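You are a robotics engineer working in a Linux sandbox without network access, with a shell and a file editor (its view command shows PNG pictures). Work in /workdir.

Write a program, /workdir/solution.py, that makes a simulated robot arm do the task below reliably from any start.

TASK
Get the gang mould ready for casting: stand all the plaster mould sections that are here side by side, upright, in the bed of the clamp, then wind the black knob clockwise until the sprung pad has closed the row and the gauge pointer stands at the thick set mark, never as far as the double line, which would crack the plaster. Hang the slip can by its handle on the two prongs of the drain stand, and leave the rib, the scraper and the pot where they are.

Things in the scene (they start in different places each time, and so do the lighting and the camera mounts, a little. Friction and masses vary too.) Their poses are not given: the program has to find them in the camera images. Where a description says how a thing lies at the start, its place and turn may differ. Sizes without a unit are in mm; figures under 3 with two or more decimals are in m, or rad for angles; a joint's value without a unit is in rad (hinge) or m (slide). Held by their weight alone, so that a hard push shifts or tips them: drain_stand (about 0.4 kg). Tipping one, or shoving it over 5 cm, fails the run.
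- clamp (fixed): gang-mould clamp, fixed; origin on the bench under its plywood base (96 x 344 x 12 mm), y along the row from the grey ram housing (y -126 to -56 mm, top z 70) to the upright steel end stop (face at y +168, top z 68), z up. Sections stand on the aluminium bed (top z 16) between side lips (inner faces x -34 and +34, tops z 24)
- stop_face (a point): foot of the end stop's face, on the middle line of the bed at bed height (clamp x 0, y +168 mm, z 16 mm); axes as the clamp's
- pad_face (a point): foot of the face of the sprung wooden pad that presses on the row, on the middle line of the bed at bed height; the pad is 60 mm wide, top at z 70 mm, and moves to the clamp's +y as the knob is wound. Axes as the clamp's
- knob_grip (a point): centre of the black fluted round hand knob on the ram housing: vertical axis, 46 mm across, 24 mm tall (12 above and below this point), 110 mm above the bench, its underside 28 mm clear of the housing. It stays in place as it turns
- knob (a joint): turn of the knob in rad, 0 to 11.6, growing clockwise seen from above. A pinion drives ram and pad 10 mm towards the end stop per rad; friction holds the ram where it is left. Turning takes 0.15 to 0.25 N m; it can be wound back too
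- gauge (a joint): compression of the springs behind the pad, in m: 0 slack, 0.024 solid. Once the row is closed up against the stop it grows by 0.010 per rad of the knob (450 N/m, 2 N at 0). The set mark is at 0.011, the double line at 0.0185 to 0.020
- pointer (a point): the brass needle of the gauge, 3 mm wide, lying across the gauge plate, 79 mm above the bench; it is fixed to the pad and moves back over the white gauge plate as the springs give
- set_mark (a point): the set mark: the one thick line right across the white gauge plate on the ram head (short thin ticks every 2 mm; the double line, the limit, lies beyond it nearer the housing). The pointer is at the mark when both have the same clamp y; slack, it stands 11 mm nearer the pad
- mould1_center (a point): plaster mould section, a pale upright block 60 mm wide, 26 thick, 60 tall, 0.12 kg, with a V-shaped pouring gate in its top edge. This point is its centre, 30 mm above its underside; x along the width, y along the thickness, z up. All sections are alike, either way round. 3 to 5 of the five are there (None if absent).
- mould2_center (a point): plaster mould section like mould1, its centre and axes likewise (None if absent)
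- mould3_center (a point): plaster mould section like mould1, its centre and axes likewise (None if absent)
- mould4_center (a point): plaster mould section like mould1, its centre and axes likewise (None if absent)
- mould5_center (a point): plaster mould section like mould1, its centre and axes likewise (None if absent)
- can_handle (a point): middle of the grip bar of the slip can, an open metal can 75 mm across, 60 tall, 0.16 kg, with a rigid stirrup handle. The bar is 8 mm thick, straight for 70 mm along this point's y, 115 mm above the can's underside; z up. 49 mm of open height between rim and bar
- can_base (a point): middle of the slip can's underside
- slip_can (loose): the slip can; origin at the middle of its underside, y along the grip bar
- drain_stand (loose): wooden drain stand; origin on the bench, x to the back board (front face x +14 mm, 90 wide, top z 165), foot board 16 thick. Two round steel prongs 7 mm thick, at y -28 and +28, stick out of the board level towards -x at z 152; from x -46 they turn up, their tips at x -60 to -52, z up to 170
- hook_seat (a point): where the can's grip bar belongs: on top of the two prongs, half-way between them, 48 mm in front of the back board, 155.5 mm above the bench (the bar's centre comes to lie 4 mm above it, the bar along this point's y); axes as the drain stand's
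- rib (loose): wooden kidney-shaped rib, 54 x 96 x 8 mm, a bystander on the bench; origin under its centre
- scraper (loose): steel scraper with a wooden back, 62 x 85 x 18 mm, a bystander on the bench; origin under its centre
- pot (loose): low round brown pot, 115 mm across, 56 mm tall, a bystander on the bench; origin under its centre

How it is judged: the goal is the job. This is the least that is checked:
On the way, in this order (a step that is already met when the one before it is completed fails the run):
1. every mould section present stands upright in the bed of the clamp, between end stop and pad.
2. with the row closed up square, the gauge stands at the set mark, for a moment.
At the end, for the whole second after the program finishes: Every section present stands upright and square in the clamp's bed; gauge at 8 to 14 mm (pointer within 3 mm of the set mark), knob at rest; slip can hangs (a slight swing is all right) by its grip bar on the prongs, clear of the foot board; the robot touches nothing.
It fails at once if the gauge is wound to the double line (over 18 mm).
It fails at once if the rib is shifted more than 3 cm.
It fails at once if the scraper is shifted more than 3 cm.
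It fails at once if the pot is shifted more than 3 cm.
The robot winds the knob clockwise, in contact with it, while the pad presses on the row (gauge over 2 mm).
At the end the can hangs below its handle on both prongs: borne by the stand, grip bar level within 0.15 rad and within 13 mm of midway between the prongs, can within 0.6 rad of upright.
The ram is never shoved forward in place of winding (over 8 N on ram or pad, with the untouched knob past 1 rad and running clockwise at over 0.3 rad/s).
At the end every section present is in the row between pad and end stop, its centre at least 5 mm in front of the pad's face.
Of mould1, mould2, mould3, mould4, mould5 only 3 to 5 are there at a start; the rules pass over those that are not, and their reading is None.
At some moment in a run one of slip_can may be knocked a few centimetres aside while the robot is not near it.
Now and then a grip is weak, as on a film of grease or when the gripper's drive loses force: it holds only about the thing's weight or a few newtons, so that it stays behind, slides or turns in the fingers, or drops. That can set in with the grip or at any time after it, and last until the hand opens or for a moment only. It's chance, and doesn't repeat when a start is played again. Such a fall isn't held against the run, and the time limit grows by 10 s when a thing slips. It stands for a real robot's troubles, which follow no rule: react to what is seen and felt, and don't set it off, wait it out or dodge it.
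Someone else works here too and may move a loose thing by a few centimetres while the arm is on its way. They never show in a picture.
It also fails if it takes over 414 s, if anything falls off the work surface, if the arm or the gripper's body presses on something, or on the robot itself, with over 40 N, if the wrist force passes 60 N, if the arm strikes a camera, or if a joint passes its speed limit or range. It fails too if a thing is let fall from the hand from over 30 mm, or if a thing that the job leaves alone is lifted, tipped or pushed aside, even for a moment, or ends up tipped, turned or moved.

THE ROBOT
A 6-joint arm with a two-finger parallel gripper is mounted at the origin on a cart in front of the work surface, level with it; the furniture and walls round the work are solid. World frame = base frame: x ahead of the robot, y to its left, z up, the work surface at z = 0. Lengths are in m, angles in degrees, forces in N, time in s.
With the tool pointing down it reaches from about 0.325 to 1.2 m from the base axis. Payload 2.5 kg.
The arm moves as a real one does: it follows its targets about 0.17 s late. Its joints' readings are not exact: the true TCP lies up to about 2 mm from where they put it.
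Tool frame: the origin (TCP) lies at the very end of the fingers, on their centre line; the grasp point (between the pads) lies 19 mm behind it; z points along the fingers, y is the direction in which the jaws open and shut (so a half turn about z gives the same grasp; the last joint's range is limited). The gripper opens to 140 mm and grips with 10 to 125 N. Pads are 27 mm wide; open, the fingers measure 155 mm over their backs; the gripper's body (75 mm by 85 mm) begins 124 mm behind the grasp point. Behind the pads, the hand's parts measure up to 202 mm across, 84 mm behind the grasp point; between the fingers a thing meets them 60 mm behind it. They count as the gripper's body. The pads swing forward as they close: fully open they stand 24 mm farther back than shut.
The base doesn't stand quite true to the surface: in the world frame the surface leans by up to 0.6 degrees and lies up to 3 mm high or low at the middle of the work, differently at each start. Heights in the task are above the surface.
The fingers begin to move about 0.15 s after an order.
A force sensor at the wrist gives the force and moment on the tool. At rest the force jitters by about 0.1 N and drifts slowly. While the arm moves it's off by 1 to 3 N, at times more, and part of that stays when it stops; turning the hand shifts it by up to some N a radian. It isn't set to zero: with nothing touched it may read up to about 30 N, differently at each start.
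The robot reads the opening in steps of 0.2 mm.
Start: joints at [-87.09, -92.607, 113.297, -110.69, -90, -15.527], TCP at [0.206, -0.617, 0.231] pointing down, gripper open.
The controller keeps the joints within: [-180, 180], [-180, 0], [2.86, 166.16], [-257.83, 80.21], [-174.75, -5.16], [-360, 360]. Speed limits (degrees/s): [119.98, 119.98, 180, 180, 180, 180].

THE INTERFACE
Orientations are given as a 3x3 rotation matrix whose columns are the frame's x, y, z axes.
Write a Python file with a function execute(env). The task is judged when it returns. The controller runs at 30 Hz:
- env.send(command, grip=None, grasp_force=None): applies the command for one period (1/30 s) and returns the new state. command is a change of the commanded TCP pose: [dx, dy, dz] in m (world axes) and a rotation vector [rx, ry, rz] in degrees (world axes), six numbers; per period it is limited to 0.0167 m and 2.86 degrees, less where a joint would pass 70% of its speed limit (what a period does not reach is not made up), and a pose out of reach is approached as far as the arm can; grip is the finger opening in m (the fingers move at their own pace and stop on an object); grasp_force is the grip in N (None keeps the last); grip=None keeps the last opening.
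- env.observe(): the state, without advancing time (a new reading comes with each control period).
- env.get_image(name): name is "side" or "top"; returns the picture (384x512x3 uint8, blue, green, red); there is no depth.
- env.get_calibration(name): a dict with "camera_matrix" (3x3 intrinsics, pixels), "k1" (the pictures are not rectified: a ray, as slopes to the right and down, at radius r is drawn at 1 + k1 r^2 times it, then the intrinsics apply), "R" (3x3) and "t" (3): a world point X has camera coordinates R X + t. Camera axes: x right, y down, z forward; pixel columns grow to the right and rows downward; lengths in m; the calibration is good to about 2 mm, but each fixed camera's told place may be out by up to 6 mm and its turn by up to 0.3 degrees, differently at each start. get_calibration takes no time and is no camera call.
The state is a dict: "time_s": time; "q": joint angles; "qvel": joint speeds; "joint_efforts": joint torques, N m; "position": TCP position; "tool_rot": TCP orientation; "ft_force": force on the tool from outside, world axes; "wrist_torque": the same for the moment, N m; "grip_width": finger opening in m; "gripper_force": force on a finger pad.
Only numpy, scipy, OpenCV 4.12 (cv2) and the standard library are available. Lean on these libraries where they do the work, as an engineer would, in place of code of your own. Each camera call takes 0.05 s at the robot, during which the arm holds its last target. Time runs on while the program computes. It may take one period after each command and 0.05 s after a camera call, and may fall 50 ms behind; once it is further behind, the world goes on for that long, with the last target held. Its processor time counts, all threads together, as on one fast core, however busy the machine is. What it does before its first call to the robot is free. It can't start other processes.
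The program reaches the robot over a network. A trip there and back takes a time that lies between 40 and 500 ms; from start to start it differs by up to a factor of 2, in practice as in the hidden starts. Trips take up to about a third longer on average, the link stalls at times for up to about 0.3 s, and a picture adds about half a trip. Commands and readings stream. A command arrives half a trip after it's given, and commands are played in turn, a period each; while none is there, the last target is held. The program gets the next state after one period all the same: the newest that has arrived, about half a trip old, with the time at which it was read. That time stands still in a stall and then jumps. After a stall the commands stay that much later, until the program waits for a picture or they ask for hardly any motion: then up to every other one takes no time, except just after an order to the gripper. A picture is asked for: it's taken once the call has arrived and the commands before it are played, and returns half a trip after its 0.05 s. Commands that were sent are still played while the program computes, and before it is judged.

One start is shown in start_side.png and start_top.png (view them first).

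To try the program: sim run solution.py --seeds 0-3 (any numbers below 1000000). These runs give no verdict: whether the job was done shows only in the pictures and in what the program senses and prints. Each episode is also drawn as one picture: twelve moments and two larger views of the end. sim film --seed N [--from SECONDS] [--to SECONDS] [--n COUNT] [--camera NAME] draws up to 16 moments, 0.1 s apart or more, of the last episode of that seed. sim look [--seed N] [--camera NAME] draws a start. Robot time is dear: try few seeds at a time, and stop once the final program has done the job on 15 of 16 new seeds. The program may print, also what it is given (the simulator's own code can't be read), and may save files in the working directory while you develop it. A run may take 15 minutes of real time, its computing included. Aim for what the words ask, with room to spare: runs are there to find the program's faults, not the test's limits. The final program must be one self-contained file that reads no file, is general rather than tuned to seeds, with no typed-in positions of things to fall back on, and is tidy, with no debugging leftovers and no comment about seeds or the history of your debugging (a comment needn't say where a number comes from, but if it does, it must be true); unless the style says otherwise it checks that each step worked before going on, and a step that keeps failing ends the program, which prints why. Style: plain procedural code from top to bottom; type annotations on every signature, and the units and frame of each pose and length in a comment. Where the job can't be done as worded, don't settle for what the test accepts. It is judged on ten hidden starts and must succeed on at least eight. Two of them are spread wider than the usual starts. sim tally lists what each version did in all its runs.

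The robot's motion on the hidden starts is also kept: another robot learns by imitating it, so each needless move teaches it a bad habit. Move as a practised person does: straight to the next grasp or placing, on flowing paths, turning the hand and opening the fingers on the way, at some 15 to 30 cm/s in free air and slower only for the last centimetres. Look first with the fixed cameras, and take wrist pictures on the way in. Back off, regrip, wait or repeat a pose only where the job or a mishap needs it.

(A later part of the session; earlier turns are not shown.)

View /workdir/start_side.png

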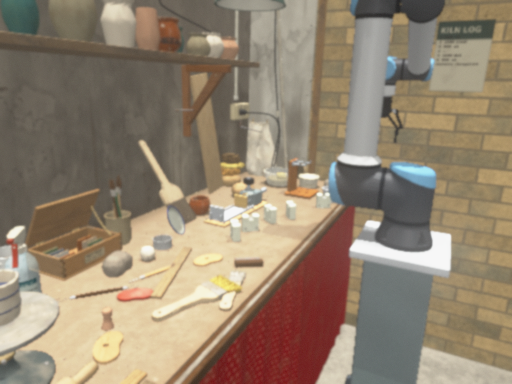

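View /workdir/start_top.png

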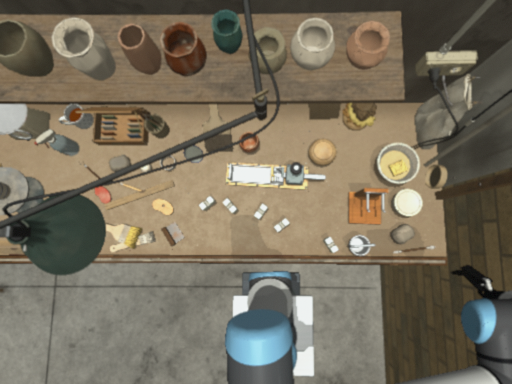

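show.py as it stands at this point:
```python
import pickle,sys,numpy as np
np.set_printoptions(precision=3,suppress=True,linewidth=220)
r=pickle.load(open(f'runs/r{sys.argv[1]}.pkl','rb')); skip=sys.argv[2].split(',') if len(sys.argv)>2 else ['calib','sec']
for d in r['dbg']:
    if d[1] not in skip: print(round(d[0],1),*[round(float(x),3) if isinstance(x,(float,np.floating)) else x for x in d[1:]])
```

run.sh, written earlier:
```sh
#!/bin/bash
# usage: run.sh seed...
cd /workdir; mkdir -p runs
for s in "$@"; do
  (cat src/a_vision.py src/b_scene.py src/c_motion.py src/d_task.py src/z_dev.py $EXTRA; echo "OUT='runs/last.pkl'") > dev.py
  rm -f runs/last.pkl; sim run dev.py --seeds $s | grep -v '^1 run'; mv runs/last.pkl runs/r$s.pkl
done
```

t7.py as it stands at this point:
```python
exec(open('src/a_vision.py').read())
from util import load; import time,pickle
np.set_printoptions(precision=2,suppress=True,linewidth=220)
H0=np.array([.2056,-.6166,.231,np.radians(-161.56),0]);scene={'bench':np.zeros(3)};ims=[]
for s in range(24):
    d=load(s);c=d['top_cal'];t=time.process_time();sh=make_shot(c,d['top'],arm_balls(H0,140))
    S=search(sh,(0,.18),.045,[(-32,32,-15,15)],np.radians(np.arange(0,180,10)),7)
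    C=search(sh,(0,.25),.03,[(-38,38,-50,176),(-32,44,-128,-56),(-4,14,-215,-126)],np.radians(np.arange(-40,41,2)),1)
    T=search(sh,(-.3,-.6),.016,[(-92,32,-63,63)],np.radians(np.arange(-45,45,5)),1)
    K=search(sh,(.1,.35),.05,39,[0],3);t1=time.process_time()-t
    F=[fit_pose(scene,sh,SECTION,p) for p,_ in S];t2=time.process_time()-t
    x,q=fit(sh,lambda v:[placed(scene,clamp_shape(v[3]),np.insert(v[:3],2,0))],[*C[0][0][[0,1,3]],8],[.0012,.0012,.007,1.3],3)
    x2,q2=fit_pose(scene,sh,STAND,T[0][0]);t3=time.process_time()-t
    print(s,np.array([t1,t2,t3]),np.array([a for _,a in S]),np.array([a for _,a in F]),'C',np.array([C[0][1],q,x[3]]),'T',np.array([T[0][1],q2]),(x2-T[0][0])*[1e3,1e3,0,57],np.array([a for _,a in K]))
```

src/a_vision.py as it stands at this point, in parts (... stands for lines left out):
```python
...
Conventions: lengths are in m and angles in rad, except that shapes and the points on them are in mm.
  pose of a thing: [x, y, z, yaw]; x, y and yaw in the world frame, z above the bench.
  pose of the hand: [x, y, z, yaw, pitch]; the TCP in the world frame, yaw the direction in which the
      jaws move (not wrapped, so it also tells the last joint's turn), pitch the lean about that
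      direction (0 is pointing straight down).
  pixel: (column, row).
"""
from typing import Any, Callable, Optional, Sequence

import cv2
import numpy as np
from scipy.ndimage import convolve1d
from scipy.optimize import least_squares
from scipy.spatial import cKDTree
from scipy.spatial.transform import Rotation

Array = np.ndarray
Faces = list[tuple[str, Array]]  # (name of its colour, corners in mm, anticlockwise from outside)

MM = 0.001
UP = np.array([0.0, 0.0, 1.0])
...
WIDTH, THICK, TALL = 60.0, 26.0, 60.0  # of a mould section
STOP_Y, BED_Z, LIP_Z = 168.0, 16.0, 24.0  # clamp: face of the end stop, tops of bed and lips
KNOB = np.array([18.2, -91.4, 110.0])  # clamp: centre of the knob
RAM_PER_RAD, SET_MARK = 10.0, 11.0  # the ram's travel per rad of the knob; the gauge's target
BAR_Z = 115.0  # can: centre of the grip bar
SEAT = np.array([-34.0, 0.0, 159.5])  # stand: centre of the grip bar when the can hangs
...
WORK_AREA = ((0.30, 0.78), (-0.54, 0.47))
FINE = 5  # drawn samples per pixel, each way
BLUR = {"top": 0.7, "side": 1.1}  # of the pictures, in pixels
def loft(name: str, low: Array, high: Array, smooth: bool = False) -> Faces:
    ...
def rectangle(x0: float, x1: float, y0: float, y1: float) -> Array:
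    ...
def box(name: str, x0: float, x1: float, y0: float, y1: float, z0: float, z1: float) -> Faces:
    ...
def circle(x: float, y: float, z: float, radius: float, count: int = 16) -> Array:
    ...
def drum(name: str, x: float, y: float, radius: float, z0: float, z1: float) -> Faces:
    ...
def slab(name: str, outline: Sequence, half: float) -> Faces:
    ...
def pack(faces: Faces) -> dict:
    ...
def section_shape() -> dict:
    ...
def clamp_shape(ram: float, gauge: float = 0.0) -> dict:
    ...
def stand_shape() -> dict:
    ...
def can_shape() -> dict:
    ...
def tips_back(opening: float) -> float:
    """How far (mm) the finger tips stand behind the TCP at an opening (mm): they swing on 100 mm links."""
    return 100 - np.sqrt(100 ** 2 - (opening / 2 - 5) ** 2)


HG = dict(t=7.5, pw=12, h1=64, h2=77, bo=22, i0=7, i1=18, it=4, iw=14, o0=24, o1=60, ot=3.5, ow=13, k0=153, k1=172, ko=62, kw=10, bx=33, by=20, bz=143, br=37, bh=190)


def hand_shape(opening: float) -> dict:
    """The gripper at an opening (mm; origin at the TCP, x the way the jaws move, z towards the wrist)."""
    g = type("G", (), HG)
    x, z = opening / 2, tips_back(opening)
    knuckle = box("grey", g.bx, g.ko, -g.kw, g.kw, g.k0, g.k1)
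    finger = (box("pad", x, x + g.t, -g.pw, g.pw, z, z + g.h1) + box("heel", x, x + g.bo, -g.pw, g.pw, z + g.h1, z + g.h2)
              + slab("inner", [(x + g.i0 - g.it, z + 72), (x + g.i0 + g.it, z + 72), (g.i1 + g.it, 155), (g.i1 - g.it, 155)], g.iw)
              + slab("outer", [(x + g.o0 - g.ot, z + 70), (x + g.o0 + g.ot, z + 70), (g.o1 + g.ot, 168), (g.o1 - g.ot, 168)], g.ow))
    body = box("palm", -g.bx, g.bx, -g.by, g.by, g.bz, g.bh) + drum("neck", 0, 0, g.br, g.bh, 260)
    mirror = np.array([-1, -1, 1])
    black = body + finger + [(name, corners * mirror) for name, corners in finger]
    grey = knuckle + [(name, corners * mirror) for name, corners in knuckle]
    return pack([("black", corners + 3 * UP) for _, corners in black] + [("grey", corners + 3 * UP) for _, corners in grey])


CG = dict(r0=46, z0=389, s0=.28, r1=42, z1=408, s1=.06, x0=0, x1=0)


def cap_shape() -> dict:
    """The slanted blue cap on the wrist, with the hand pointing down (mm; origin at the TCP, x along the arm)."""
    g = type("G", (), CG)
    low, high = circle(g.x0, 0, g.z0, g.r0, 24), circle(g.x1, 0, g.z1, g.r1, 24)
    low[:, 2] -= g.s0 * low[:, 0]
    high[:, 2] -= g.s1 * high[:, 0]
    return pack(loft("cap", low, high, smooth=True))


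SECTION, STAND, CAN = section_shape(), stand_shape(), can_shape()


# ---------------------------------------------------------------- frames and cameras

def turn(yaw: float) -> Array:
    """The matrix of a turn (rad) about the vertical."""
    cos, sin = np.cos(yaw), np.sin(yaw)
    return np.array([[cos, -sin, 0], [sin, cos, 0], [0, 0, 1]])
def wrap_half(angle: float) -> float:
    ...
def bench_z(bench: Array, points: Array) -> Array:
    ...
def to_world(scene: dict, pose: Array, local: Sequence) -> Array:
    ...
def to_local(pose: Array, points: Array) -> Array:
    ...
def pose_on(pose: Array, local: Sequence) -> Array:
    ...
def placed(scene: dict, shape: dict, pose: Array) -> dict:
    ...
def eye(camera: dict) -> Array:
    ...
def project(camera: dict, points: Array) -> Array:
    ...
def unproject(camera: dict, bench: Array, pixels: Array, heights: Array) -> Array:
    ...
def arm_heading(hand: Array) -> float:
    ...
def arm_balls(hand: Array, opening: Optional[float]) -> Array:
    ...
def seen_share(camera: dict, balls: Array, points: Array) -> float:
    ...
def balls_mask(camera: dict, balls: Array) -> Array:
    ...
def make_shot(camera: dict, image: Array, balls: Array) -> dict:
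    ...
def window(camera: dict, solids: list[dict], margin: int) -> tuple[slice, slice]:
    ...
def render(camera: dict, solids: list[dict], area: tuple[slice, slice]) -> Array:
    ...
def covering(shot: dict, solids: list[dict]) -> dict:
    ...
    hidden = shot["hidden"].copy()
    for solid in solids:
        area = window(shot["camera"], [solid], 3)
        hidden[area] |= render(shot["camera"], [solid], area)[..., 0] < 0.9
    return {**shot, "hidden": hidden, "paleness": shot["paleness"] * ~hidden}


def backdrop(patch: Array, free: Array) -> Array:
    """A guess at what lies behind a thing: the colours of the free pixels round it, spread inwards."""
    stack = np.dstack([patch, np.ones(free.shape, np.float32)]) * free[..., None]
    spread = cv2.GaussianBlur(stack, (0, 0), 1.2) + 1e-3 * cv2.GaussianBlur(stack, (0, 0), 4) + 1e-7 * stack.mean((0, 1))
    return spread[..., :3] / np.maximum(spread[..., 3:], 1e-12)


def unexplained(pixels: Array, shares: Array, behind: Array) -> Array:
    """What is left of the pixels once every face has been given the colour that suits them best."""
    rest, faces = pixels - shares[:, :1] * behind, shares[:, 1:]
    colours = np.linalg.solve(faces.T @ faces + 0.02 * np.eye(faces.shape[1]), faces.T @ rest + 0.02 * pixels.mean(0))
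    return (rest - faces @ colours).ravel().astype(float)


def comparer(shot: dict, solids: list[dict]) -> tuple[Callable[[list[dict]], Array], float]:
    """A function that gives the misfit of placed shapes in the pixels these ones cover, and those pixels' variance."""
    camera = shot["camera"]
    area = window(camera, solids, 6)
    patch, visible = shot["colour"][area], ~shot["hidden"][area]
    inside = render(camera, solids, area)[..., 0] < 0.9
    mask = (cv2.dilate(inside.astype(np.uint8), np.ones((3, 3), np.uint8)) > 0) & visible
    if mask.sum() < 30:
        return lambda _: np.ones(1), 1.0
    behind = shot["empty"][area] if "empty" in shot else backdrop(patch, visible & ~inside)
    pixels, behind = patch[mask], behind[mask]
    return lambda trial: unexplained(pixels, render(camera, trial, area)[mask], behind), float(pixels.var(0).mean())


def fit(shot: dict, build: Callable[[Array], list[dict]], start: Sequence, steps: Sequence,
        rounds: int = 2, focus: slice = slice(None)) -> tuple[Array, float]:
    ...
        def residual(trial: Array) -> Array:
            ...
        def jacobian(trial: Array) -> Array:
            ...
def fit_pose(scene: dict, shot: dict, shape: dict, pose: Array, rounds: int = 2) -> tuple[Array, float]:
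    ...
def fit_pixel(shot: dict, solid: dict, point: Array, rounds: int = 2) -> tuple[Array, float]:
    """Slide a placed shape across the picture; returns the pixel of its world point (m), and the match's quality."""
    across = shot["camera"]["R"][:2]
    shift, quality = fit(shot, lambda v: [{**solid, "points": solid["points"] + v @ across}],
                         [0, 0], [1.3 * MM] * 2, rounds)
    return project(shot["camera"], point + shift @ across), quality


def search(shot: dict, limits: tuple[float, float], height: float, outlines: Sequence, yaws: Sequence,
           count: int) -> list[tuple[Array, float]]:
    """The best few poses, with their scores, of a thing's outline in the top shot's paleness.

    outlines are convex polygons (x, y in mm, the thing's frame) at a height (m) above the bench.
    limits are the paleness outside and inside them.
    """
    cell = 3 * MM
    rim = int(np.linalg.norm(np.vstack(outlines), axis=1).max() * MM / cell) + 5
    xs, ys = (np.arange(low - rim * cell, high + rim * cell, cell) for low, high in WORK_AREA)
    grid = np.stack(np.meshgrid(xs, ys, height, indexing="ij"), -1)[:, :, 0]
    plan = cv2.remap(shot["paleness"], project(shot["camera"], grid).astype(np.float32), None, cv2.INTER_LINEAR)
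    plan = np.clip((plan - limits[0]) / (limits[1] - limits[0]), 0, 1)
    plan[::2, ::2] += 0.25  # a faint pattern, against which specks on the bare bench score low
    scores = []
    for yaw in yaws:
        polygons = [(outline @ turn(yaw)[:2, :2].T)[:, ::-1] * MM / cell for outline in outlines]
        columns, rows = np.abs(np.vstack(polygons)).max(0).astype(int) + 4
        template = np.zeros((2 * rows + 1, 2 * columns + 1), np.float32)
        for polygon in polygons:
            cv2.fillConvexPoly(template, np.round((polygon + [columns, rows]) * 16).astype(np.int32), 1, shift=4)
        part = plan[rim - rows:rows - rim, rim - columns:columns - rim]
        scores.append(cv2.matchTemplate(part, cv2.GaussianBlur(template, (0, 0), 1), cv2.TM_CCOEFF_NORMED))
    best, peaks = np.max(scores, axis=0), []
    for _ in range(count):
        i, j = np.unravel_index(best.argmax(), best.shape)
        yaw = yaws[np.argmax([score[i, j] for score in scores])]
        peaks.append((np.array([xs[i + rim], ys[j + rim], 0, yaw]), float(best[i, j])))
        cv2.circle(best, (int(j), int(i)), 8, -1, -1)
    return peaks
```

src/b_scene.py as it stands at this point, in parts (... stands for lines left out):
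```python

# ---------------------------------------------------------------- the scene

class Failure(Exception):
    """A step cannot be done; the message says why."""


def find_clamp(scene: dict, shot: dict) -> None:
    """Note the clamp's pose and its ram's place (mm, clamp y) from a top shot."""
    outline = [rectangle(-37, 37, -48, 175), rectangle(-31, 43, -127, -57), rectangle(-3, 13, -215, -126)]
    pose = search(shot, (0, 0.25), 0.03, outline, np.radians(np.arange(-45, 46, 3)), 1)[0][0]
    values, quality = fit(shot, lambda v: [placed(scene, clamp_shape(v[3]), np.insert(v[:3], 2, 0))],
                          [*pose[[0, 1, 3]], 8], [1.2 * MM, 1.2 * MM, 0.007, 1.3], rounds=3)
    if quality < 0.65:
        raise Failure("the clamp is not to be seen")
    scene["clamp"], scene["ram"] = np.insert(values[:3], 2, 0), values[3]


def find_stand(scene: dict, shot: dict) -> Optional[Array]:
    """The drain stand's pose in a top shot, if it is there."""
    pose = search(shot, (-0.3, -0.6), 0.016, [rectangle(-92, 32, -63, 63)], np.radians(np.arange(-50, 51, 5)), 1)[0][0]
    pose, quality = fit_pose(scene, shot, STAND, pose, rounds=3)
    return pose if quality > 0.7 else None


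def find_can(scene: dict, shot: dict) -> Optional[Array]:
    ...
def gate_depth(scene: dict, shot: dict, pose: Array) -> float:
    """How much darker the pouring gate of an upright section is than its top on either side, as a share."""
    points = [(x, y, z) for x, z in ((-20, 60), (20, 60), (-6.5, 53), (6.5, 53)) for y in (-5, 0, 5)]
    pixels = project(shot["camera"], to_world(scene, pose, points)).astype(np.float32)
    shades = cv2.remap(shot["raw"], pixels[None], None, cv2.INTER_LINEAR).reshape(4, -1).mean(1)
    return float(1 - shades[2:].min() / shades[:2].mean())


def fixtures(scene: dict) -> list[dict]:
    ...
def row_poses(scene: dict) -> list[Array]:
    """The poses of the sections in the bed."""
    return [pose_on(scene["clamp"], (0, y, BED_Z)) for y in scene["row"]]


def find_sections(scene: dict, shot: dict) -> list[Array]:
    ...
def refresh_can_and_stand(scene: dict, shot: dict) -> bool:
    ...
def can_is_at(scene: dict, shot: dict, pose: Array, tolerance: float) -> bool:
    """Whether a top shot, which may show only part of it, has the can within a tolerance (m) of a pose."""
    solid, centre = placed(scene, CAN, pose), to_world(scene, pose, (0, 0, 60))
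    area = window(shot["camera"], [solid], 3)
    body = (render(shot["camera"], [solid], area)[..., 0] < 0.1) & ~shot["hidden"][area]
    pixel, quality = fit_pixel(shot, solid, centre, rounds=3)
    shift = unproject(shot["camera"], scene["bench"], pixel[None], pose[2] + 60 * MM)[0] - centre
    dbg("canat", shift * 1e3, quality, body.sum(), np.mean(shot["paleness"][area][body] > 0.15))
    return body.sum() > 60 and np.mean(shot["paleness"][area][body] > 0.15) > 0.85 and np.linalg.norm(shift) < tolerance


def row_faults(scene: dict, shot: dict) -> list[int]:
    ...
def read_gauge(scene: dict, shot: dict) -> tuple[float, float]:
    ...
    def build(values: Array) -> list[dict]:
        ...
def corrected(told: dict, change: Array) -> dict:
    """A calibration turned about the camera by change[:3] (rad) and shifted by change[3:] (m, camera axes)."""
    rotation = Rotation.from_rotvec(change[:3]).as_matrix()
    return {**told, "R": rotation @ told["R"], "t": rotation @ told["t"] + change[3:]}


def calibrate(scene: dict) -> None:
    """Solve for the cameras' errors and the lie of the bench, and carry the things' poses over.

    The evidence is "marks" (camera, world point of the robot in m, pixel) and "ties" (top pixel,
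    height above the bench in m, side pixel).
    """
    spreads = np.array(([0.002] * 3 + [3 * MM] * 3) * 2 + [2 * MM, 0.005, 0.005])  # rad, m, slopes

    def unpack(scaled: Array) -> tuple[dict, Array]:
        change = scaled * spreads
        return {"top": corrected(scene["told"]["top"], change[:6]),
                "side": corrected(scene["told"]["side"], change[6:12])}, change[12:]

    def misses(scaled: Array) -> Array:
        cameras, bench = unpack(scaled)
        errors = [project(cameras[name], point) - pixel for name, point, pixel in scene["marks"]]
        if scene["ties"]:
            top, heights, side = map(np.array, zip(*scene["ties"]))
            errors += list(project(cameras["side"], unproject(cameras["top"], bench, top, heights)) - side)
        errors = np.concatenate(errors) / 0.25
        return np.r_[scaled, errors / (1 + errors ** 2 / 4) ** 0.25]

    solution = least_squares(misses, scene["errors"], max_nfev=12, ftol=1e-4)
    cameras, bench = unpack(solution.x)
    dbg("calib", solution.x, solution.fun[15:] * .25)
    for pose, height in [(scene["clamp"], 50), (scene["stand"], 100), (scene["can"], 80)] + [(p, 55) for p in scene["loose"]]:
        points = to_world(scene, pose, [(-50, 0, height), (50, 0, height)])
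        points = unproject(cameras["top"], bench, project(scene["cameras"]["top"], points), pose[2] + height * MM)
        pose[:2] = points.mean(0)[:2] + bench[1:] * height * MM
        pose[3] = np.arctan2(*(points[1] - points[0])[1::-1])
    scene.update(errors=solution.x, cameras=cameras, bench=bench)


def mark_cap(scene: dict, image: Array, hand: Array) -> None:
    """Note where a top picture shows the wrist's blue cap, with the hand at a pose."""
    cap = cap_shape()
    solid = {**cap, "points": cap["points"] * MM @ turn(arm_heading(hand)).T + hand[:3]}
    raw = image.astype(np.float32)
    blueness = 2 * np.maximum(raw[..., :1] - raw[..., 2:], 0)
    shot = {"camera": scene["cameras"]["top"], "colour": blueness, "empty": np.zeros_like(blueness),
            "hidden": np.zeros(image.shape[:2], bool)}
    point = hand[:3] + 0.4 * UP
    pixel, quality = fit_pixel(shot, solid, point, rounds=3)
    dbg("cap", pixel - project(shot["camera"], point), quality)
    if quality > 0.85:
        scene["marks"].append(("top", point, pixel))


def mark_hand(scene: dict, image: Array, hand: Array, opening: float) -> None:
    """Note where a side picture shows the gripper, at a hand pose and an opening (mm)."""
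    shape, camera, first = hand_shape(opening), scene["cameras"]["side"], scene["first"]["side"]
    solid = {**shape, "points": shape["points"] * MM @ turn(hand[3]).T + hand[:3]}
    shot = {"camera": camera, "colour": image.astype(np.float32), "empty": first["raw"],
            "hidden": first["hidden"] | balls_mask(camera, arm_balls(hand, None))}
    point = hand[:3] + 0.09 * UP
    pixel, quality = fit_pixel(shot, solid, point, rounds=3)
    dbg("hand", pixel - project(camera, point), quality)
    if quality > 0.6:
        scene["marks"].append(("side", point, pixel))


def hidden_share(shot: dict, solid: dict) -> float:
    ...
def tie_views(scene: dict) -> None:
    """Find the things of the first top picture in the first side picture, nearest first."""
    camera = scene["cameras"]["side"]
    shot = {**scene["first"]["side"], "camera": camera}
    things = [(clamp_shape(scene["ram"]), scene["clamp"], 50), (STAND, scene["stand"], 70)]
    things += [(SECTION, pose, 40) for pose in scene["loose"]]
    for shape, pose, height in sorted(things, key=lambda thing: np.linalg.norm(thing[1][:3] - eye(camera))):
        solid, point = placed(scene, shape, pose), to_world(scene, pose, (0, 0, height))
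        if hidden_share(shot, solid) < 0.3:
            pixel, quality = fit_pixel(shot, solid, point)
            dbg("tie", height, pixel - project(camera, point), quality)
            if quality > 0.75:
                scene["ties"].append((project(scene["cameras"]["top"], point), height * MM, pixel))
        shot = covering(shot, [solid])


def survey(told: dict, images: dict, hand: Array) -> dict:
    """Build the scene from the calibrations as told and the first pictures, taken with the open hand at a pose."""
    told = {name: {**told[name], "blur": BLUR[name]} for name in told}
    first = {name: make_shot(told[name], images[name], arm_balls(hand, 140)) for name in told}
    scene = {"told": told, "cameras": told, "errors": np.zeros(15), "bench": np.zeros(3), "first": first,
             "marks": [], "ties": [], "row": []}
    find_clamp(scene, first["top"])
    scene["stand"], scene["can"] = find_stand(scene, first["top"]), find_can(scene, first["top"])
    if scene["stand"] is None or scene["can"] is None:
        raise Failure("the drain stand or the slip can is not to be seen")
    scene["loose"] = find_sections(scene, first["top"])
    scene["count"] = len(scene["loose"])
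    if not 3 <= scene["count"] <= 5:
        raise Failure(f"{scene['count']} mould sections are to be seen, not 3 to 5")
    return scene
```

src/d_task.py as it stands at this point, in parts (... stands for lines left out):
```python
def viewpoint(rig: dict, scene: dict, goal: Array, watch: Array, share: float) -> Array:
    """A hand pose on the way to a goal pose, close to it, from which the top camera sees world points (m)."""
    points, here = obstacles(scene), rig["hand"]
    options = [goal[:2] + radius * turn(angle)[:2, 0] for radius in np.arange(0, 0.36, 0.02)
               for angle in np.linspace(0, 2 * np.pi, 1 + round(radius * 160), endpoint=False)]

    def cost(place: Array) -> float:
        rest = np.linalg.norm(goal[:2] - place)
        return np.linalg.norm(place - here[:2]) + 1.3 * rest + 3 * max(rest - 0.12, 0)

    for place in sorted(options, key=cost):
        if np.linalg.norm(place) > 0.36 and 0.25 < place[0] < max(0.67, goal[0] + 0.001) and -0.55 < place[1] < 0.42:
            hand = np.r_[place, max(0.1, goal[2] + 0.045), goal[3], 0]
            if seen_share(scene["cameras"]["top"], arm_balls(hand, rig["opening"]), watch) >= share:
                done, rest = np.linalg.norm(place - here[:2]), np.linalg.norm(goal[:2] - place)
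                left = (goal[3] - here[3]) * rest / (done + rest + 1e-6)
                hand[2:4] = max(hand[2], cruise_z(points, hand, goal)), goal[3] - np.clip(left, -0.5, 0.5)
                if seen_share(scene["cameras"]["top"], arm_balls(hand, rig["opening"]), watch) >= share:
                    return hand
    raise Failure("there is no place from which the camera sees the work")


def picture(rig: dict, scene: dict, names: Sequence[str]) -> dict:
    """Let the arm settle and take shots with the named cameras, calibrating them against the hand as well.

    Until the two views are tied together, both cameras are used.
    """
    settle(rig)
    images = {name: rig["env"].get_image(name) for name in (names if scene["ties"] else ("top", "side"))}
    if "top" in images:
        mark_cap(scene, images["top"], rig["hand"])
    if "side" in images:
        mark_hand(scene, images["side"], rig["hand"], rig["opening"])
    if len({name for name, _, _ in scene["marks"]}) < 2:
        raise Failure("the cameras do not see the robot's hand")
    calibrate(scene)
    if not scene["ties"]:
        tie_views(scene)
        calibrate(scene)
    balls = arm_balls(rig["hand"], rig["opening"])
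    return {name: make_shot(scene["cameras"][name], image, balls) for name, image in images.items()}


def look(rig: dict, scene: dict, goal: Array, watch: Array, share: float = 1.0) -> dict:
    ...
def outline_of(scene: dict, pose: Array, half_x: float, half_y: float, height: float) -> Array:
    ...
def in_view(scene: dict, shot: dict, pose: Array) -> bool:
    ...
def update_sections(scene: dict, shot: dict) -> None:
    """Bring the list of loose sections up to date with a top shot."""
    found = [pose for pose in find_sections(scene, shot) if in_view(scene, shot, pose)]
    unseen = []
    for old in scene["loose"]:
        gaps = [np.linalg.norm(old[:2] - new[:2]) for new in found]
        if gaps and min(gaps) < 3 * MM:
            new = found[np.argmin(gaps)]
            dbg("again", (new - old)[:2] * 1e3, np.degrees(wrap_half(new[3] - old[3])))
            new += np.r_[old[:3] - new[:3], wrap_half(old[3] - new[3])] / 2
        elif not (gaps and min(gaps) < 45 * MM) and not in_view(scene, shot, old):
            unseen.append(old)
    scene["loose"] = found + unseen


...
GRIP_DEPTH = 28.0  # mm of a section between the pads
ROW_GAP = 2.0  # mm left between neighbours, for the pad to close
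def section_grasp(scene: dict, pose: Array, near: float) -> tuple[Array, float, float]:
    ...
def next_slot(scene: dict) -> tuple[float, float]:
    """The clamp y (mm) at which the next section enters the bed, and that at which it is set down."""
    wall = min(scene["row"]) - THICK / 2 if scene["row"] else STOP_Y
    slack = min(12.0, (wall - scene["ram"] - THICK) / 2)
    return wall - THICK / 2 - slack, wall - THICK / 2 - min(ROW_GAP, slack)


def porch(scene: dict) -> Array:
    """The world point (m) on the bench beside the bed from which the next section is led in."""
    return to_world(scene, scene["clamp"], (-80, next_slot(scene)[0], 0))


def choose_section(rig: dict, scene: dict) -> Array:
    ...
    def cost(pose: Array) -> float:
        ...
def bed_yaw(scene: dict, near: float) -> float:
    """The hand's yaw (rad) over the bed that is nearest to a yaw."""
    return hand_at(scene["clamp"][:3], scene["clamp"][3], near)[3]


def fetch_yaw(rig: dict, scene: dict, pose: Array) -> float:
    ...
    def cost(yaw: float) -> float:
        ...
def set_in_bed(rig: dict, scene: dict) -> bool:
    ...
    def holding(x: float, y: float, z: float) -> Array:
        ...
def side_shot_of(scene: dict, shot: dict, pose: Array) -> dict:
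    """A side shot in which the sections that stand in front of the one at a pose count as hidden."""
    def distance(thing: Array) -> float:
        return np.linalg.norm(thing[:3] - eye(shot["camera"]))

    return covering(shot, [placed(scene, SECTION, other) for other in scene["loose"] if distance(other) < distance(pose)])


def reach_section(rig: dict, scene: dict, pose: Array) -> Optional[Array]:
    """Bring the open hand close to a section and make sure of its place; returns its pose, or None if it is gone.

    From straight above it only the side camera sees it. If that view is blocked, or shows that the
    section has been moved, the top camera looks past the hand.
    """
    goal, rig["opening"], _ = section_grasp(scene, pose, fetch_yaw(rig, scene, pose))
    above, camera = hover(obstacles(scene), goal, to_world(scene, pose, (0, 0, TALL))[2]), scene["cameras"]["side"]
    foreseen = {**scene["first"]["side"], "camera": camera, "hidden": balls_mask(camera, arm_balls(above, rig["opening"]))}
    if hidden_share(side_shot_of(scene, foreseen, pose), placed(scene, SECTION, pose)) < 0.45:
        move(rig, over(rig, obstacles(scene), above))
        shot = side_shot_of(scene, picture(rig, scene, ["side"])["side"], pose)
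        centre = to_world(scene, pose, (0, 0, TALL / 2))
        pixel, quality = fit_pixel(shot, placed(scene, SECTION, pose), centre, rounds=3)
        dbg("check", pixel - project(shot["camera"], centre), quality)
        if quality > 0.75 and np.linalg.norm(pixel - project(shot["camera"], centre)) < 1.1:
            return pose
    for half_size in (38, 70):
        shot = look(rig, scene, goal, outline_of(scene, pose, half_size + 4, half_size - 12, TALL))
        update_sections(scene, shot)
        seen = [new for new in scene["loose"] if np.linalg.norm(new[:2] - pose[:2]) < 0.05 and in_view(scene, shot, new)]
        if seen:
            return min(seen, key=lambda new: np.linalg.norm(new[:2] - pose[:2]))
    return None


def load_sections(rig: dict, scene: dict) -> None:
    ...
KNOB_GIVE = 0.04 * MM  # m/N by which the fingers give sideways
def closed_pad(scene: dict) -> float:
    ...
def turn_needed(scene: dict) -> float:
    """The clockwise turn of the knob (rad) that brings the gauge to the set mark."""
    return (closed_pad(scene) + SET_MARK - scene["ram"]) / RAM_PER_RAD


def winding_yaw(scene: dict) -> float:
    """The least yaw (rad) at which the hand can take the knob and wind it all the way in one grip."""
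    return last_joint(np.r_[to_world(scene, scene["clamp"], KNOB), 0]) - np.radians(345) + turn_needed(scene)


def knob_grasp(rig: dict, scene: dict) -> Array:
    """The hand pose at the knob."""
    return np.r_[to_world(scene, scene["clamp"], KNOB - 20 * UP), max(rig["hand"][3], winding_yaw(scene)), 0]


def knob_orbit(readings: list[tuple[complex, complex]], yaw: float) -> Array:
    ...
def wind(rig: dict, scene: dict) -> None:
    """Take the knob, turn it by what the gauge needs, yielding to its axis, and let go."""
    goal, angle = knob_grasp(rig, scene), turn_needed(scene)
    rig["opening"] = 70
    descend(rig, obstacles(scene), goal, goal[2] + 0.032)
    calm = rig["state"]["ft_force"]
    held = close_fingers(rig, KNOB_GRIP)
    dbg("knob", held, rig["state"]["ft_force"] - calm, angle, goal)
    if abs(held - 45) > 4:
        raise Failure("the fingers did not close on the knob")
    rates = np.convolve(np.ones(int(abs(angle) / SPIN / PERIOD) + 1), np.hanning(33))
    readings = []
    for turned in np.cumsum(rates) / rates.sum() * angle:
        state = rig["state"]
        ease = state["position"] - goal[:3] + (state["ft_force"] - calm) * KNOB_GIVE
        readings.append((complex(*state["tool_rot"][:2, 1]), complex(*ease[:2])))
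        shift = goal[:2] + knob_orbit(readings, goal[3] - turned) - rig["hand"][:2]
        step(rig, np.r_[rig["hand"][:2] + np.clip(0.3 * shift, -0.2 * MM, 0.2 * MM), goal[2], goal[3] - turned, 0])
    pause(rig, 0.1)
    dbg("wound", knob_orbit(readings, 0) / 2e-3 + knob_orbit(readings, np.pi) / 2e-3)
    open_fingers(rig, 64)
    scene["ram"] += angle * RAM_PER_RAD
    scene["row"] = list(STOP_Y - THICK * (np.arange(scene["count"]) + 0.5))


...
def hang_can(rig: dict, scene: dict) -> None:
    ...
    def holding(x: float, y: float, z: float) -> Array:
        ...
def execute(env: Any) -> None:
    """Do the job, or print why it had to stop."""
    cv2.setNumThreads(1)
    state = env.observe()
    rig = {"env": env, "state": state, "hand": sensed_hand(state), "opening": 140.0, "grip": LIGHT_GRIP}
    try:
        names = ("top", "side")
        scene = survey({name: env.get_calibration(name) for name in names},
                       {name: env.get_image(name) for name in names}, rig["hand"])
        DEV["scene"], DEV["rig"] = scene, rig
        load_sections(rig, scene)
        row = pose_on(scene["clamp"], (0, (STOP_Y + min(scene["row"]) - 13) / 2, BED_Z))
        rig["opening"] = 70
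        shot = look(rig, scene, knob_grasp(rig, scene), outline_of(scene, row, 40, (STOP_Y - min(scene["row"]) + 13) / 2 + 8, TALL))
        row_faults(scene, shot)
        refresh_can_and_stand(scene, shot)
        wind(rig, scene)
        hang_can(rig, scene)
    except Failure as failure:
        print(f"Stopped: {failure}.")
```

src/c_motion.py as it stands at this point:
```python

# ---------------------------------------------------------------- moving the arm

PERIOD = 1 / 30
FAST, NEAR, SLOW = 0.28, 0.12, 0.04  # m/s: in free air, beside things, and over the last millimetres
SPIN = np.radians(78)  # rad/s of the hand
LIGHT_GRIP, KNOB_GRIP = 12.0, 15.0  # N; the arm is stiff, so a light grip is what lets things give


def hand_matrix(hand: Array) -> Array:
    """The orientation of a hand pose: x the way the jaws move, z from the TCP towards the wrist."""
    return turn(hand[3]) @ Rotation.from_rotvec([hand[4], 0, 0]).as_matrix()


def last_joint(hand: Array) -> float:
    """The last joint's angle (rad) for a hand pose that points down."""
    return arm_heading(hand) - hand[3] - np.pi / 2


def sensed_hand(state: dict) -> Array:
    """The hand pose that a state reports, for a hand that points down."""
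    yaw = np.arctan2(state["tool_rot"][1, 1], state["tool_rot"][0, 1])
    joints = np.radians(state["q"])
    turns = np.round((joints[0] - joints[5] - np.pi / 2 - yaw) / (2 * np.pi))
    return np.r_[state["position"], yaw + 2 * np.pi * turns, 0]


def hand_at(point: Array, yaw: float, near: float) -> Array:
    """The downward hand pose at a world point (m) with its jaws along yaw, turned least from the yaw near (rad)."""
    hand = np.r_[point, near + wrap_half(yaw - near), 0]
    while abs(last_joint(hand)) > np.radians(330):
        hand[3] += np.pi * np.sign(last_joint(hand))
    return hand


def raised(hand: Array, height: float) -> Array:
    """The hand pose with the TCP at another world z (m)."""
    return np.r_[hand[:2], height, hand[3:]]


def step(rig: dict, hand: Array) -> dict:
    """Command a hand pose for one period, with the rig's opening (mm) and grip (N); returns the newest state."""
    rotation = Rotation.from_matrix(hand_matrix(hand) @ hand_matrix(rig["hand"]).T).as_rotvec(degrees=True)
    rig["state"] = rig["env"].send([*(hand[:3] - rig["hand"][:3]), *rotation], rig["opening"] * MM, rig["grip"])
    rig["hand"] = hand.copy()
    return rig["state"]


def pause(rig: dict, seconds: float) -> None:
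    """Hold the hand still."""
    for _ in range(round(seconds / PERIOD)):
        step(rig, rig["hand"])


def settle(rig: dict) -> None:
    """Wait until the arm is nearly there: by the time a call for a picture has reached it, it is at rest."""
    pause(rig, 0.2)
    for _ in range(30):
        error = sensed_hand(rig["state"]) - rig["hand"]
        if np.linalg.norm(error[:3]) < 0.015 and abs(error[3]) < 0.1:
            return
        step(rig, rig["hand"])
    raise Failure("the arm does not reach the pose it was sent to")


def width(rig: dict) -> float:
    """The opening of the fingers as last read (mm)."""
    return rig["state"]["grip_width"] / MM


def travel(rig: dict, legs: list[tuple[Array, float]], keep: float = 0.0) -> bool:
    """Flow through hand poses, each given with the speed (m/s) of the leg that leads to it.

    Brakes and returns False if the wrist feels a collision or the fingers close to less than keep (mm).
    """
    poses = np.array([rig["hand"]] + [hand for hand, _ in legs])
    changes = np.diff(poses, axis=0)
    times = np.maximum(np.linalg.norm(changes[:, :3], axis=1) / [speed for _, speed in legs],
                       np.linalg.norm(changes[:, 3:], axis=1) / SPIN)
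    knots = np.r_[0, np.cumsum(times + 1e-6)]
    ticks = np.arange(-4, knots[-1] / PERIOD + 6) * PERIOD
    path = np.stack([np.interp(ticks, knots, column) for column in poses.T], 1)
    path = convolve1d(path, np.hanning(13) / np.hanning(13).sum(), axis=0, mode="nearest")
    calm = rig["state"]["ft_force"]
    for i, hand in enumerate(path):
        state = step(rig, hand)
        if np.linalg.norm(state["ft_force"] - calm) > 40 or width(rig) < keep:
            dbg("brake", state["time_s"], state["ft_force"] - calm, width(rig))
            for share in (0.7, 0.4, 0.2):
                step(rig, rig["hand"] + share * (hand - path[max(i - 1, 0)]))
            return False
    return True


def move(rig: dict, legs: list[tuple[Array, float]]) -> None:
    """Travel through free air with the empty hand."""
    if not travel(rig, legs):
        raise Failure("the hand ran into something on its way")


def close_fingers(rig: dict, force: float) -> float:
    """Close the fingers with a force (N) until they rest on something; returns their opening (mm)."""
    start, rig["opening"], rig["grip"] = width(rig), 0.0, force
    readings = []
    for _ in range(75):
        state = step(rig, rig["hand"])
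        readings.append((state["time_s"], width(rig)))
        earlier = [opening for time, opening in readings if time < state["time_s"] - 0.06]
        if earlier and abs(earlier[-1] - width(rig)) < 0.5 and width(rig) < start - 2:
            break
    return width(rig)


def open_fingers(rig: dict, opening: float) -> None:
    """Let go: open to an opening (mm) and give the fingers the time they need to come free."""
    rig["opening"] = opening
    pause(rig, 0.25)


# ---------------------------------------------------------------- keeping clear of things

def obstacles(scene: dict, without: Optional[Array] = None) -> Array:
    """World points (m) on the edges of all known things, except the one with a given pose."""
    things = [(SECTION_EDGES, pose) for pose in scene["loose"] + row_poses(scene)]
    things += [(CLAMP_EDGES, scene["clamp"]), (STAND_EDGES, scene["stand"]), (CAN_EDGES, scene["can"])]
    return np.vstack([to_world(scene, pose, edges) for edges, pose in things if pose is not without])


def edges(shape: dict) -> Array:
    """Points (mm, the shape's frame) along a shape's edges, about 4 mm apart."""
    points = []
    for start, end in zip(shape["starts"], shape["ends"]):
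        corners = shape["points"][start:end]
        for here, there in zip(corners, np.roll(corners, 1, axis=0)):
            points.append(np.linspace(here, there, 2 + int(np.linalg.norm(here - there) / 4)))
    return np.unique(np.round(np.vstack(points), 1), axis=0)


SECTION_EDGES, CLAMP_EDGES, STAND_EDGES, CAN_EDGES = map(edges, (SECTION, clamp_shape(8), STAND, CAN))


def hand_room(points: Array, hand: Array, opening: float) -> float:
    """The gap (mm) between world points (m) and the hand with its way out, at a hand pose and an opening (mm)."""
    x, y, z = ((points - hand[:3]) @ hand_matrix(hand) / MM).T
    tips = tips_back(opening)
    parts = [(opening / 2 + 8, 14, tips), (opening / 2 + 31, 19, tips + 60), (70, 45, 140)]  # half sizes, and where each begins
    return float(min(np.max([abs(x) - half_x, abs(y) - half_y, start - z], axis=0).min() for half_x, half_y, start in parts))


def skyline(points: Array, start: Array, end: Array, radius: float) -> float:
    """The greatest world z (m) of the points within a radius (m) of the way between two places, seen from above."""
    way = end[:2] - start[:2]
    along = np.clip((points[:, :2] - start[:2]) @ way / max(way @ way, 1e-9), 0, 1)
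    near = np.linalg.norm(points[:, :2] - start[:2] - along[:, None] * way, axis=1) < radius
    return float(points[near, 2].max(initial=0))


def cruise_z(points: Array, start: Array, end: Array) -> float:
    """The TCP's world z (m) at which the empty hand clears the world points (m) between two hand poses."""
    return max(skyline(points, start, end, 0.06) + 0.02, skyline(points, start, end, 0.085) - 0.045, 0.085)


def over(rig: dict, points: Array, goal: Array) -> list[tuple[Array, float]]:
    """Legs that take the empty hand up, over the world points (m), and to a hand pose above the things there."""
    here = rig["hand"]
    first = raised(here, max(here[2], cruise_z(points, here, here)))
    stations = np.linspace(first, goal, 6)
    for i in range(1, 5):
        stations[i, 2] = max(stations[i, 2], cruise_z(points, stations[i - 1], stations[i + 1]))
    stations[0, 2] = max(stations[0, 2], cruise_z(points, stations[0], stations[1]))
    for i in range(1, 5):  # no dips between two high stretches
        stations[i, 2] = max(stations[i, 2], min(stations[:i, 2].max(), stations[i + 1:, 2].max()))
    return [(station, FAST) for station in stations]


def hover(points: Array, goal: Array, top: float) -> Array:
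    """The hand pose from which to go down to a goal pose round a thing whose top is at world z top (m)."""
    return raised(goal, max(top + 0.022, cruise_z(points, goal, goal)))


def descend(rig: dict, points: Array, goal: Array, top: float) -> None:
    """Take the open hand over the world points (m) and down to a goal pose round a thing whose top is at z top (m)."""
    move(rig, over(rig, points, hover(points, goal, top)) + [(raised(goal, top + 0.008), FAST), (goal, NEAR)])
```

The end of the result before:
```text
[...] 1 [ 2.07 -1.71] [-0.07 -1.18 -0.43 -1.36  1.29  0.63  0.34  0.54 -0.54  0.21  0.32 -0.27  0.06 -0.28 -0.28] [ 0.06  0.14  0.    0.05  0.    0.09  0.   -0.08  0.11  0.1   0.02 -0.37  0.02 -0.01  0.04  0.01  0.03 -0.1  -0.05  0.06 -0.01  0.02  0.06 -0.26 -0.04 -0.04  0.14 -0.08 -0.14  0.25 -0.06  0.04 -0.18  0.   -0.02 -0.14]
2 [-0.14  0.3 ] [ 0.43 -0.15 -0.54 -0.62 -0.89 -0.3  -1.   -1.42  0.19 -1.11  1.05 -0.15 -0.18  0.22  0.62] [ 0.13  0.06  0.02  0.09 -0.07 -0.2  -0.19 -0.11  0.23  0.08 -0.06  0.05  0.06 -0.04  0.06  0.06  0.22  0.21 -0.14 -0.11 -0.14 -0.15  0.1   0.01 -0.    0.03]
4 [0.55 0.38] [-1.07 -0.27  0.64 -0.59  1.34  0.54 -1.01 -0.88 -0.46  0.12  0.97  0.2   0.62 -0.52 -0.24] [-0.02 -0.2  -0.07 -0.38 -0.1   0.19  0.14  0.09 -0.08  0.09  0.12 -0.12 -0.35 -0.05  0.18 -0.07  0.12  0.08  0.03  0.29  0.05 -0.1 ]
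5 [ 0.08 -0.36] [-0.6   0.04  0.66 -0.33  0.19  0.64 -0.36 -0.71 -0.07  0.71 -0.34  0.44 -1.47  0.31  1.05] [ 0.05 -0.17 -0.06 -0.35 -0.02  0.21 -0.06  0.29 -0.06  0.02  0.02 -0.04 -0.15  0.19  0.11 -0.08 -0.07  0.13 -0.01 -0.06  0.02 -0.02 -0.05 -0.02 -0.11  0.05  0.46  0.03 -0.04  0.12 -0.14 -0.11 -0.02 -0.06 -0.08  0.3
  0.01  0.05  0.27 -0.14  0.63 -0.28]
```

```bash
cd /workdir; python3 - <<'E'
import re
s=open('src/a_vision.py').read()
a=s.index("HG = ");b=s.index("SECTION, STAND, CAN =")
s=s[:a]+'''def hand_shape(opening: float) -> dict:
    """The gripper's outline at an opening (mm; origin at the TCP, x the way the jaws move, z towards the wrist)."""
    x, z = opening / 2, tips_back(opening) + 3
    finger = (box("pad", x, x + 7.6, -11, 11, z, z + 66) + box("heel", x, x + 17, -11, 11, z + 66, z + 74.5)
              + slab("link", [(x + 2.3, z + 72), (x + 11.5, z + 72), (22, 158), (12.7, 158)], 11.7)
              + slab("link", [(x + 20, z + 70), (x + 29, z + 70), (61.5, 171), (52.3, 171)], 11))
    body = box("palm", -36, 36, -6, 6, 144.5, 200) + drum("neck", 0, 0, 35.7, 200, 263)
    knuckle = box("knuckle", 36, 58.5, -2, 2, 157, 173)
    return pack([(colour, corners * [side, side, 1]) for colour, faces in (("black", body + finger), ("grey", knuckle))
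                 for _, corners in faces for side in (1, -1)])


def cap_shape() -> dict:
    """The slanted blue cap on the wrist, with the hand pointing down (mm; origin at the TCP, x along the arm)."""
    low, high = circle(-2, 1.5, 389.6, 45.5, 24), circle(-2, 1.5, 409.5, 42.8, 24)
    low[:, 2] -= 0.36 * low[:, 0]
    high[:, 2] -= 0.12 * high[:, 0]
    return pack(loft("cap", low, high, smooth=True))


def edges(shape: dict) -> Array:
    """Points (mm, the shape's frame) along a shape's edges, about 4 mm apart."""
    points = []
    for start, end in zip(shape["starts"], shape["ends"]):
        corners = shape["points"][start:end]
        for here, there in zip(corners, np.roll(corners, 1, axis=0)):
            points.append(np.linspace(here, there, 2 + int(np.linalg.norm(here - there) / 4)))
    return np.unique(np.round(np.vstack(points), 1), axis=0)


'''+s[b:]
s=s.replace("SECTION, STAND, CAN = section_shape(), stand_shape(), can_shape()","""SECTION, STAND, CAN, CAP = section_shape(), stand_shape(), can_shape(), cap_shape()
SECTION_EDGES, STAND_EDGES, CAN_EDGES = edges(SECTION), edges(STAND), edges(CAN)
SECTION_CENTRE = np.array([0.0, 0.0, TALL / 2])  # mm, the section's frame""")
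s=s.replace("from scipy.spatial import cKDTree\n","")
a=s.index("def comparer");b=s.index("def search(")
s=s[:a]+'''def comparer(shot: dict, solids: list[dict]) -> Callable[[list[dict]], Array]:
    """A function that gives the misfit of any placed shapes in the visible pixels that these ones cover.

    With no shapes it gives the pixels' spread about their mean.
    """
    camera = shot["camera"]
    area = window(camera, solids, 6)
    patch, visible = shot["colour"][area], ~shot["hidden"][area]
    inside = render(camera, solids, area)[..., 0] < 0.9
    mask = (cv2.dilate(inside.astype(np.uint8), np.ones((3, 3), np.uint8)) > 0) & visible
    behind = shot["empty"][area] if "empty" in shot else backdrop(patch, visible & ~inside)
    pixels, behind = patch[mask], behind[mask]

    def misfit(trial: list[dict]) -> Array:
        if len(pixels) < 30:
            return np.ones(1)
        if not trial:
            return (pixels - pixels.mean(0)).ravel()
        return unexplained(pixels, render(camera, trial, area)[mask], behind)

    return misfit


def improve(misfit: Callable[[Array], Array], values: Array, steps: Array, tries: int) -> tuple[Array, Array]:
    """Lower a misfit by robust least squares; steps are changes of the values worth about a third of a pixel."""
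    origin = np.full(len(values), 3.0)  # least_squares takes the length of its first step from the start's size

    def residual(trial: Array) -> Array:
        return misfit(values + (trial - origin) * steps)

    def jacobian(trial: Array) -> Array:
        return np.stack([(residual(trial + unit) - residual(trial - unit)) / 2 for unit in np.eye(len(trial))], 1)

    result = least_squares(residual, origin, jacobian, loss="soft_l1", f_scale=12, max_nfev=tries, xtol=0.03, ftol=0.005)
    return values + (result.x - origin) * steps, result.fun


def fit(shot: dict, build: Callable[[Array], list[dict]], start: Sequence, steps: Sequence,
        rounds: int, focus: slice = slice(None)) -> tuple[Array, float]:
    """Adjust the values from which build() places shapes until the shapes in focus match the shot.

    Returns the values and the match's quality: the share of the pixels' variance that is explained.
    """
    def residual(trial: Array) -> Array:
        return misfit(build(trial))

    values = np.array(start, float)
    for _ in range(rounds):
        misfit = comparer(shot, build(values)[focus])
        values, rest = improve(residual, values, np.array(steps, float), 4)
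    return values, 1 - float(np.mean(rest ** 2) / np.mean(misfit([]) ** 2))


def fit_pose(scene: dict, shot: dict, shape: dict, pose: Array, rounds: int,
             others: Sequence[dict] = ()) -> tuple[Array, float]:
    """Refine x, y and yaw of a thing's pose, with other placed shapes behind it; returns it and the match's quality."""
    def build(values: Array) -> list[dict]:
        return [*others, placed(scene, shape, np.insert(values, 2, pose[2]))]

    steps = [1.2 * MM, 1.2 * MM, 1.5 / np.abs(shape["points"][:, :2]).max()]
    values, quality = fit(shot, build, pose[[0, 1, 3]], steps, rounds, focus=slice(-1, None))
    return np.insert(values, 2, pose[2]), quality


def fit_pixel(shot: dict, solid: dict, point: Array) -> tuple[Array, float]:
    """Slide a placed shape across the picture; returns the pixel of its world point (m), and the match's quality."""
    across = shot["camera"]["R"][:2]

    def build(shift: Array) -> list[dict]:
        return [{**solid, "points": solid["points"] + shift @ across}]

    shift, quality = fit(shot, build, [0, 0], [1.3 * MM] * 2, 3)
    return project(shot["camera"], point + shift @ across), quality


'''+s[b:]
s=s.replace('''def backdrop(''','''def hidden_share(shot: dict, solid: dict, layer: str = "hidden") -> float:
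    """The share of a placed shape's pixels that are marked in a layer of a shot."""
    area = window(shot["camera"], [solid], 3)
    return float(shot[layer][area][render(shot["camera"], [solid], area)[..., 0] < 0.5].mean())


def backdrop(''')
open('src/a_vision.py','w').write(s)
E
cat > src/b_scene.py <<'E'

# ---------------------------------------------------------------- finding the things

class Failure(Exception):
    """A step cannot be done; the message says why."""


def row_poses(scene: dict) -> list[Array]:
    """The poses of the sections in the bed."""
    return [pose_on(scene["clamp"], (0, y, BED_Z)) for y in scene["row"]]


def clamp_solids(scene: dict, ram: float) -> list[dict]:
    """The clamp with its ram at a place (mm, clamp y of the slack pad) and the sections in it, placed in the world."""
    gauge = max(ram - (min(scene["row"], default=np.inf) - THICK / 2), 0)
    return ([placed(scene, clamp_shape(ram, gauge), scene["clamp"])]
            + [placed(scene, SECTION, pose) for pose in row_poses(scene)])


def other_solids(scene: dict) -> list[dict]:
    """The stand and the can, placed in the world."""
    return [placed(scene, STAND, scene["stand"]), placed(scene, CAN, scene["can"])]


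def loose_solids(scene: dict) -> list[dict]:
    """The sections that stand on the bench, placed in the world."""
    return [placed(scene, SECTION, pose) for pose in scene["loose"]]


def is_scenery(scene: dict, solid: dict) -> bool:
    """Whether a placed shape lies mostly on something pale that was there from the start and is not the job's."""
    return "scenery" in scene["first"]["top"] and hidden_share(scene["first"]["top"], solid, "scenery") > 0.55


def find_clamp(scene: dict, shot: dict) -> tuple[Array, float]:
    """The clamp's pose and its ram's place (mm, clamp y of the pad's face) in a top shot."""
    def build(values: Array) -> list[dict]:
        return [placed(scene, clamp_shape(values[3]), np.insert(values[:3], 2, 0))]

    outline = [rectangle(-37, 37, -48, 175), rectangle(-31, 43, -127, -57), rectangle(-3, 13, -215, -126)]
    pose, _ = search(shot, (0, 0.25), 0.03, outline, np.radians(np.arange(-45, 46, 3)), 1)[0]
    values, quality = fit(shot, build, [*pose[[0, 1, 3]], 8], [1.2 * MM, 1.2 * MM, 0.007, 1.3], 4)
    if quality < 0.65:
        raise Failure("the clamp is not to be seen")
    return np.insert(values[:3], 2, 0), values[3]


def find_stand(scene: dict, shot: dict) -> Optional[Array]:
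    """The drain stand's pose in a top shot, if it is there."""
    yaws = np.radians(np.arange(-60, 61, 5))
    fits = [fit_pose(scene, shot, STAND, search(shot, (-0.3, -0.6), 0.016, [rectangle(-92, 32, -63, 63)], part, 1)[0][0], 3)
            for part in (yaws[:12], yaws[12:])]  # the foot is square, so its outline alone may be a quarter turn out
    pose, quality = fits[np.argmax([quality for _, quality in fits])]
    return pose if quality > 0.7 else None


def find_can(scene: dict, shot: dict) -> Optional[Array]:
    """The pose of the can, if a top shot shows it standing in full view on the bench or on the stand's foot."""
    shot = covering(shot, clamp_solids(scene, scene["ram"]))
    for pose, score in search(shot, (0.1, 0.35), 0.05, [circle(0, 0, 0, 38)[:, :2]], [0], 4):
        if score < 0.6 or is_scenery(scene, placed(scene, CAN, pose)):
            continue
        x, y, _ = to_local(scene["stand"], pose[:3])
        pose[2] = 16 * MM if -92 < x < 14 and abs(y) < 63 else 0
        trials = [np.r_[pose[:3], yaw] for yaw in np.radians(np.arange(0, 180, 10))]
        misfit = comparer(shot, [placed(scene, CAN, trial) for trial in trials[::3]])
        pose = trials[np.argmin([np.abs(misfit([placed(scene, CAN, trial)])).sum() for trial in trials])]
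        pose, quality = fit_pose(scene, shot, CAN, pose, 3)
        dbg("can", pose, score, quality)
        if score + quality > 1.45:
            return pose if hidden_share(shot, placed(scene, CAN, pose)) < 0.1 else None
    return None


def can_is_at(scene: dict, shot: dict, pose: Array, tolerance: float) -> bool:
    """Whether a top shot, which may show only part of it, has the can within a tolerance (m) of a pose."""
    solid, centre = placed(scene, CAN, pose), to_world(scene, pose, (0, 0, 60))
    area = window(shot["camera"], [solid], 3)
    body = (render(shot["camera"], [solid], area)[..., 0] < 0.1) & ~shot["hidden"][area]
    if body.sum() < 60:
        return False
    pixel, _ = fit_pixel(shot, solid, centre)
    shift = unproject(shot["camera"], scene["bench"], pixel[None], pose[2] + 60 * MM)[0] - centre
    dbg("canat", shift * 1e3, _, body.sum(), np.mean(shot["paleness"][area][body] > 0.15))
    return np.mean(shot["paleness"][area][body] > 0.15) > 0.85 and np.linalg.norm(shift) < tolerance


def follow_can_and_stand(scene: dict, shot: dict) -> bool:
    """Follow the stand and the can if a top shot shows them moved; returns whether it makes sure of the can's place."""
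    if hidden_share(shot, placed(scene, STAND, scene["stand"])) < 0.3:
        stand = find_stand(scene, shot)
        dbg("stand", stand is not None and (stand - scene["stand"]) * [1e3, 1e3, 1, 57])
        if stand is not None and np.linalg.norm(stand[:2] - scene["stand"][:2]) > 4 * MM:
            scene["stand"] = stand
    can = find_can(scene, shot)
    if can is None:
        return can_is_at(scene, shot, scene["can"], 4 * MM)
    dbg("canmove", (can - scene["can"]) * [1e3, 1e3, 1, 57])
    if np.linalg.norm(can[:2] - scene["can"][:2]) > 3 * MM or abs(wrap_half(can[3] - scene["can"][3])) > 0.2:
        scene["can"] = can
    return True


def gate_depth(scene: dict, shot: dict, pose: Array) -> float:
    """How much darker the pouring gate of an upright section is than its top on either side, as a share."""
    points = [(x, y, z) for x, z in ((-20, 60), (20, 60), (-6.5, 53), (6.5, 53)) for y in (-5, 0, 5)]
    pixels = project(shot["camera"], to_world(scene, pose, points)).astype(np.float32)
    shades = cv2.remap(shot["raw"], pixels[None], None, cv2.INTER_LINEAR).reshape(4, -1).mean(1)
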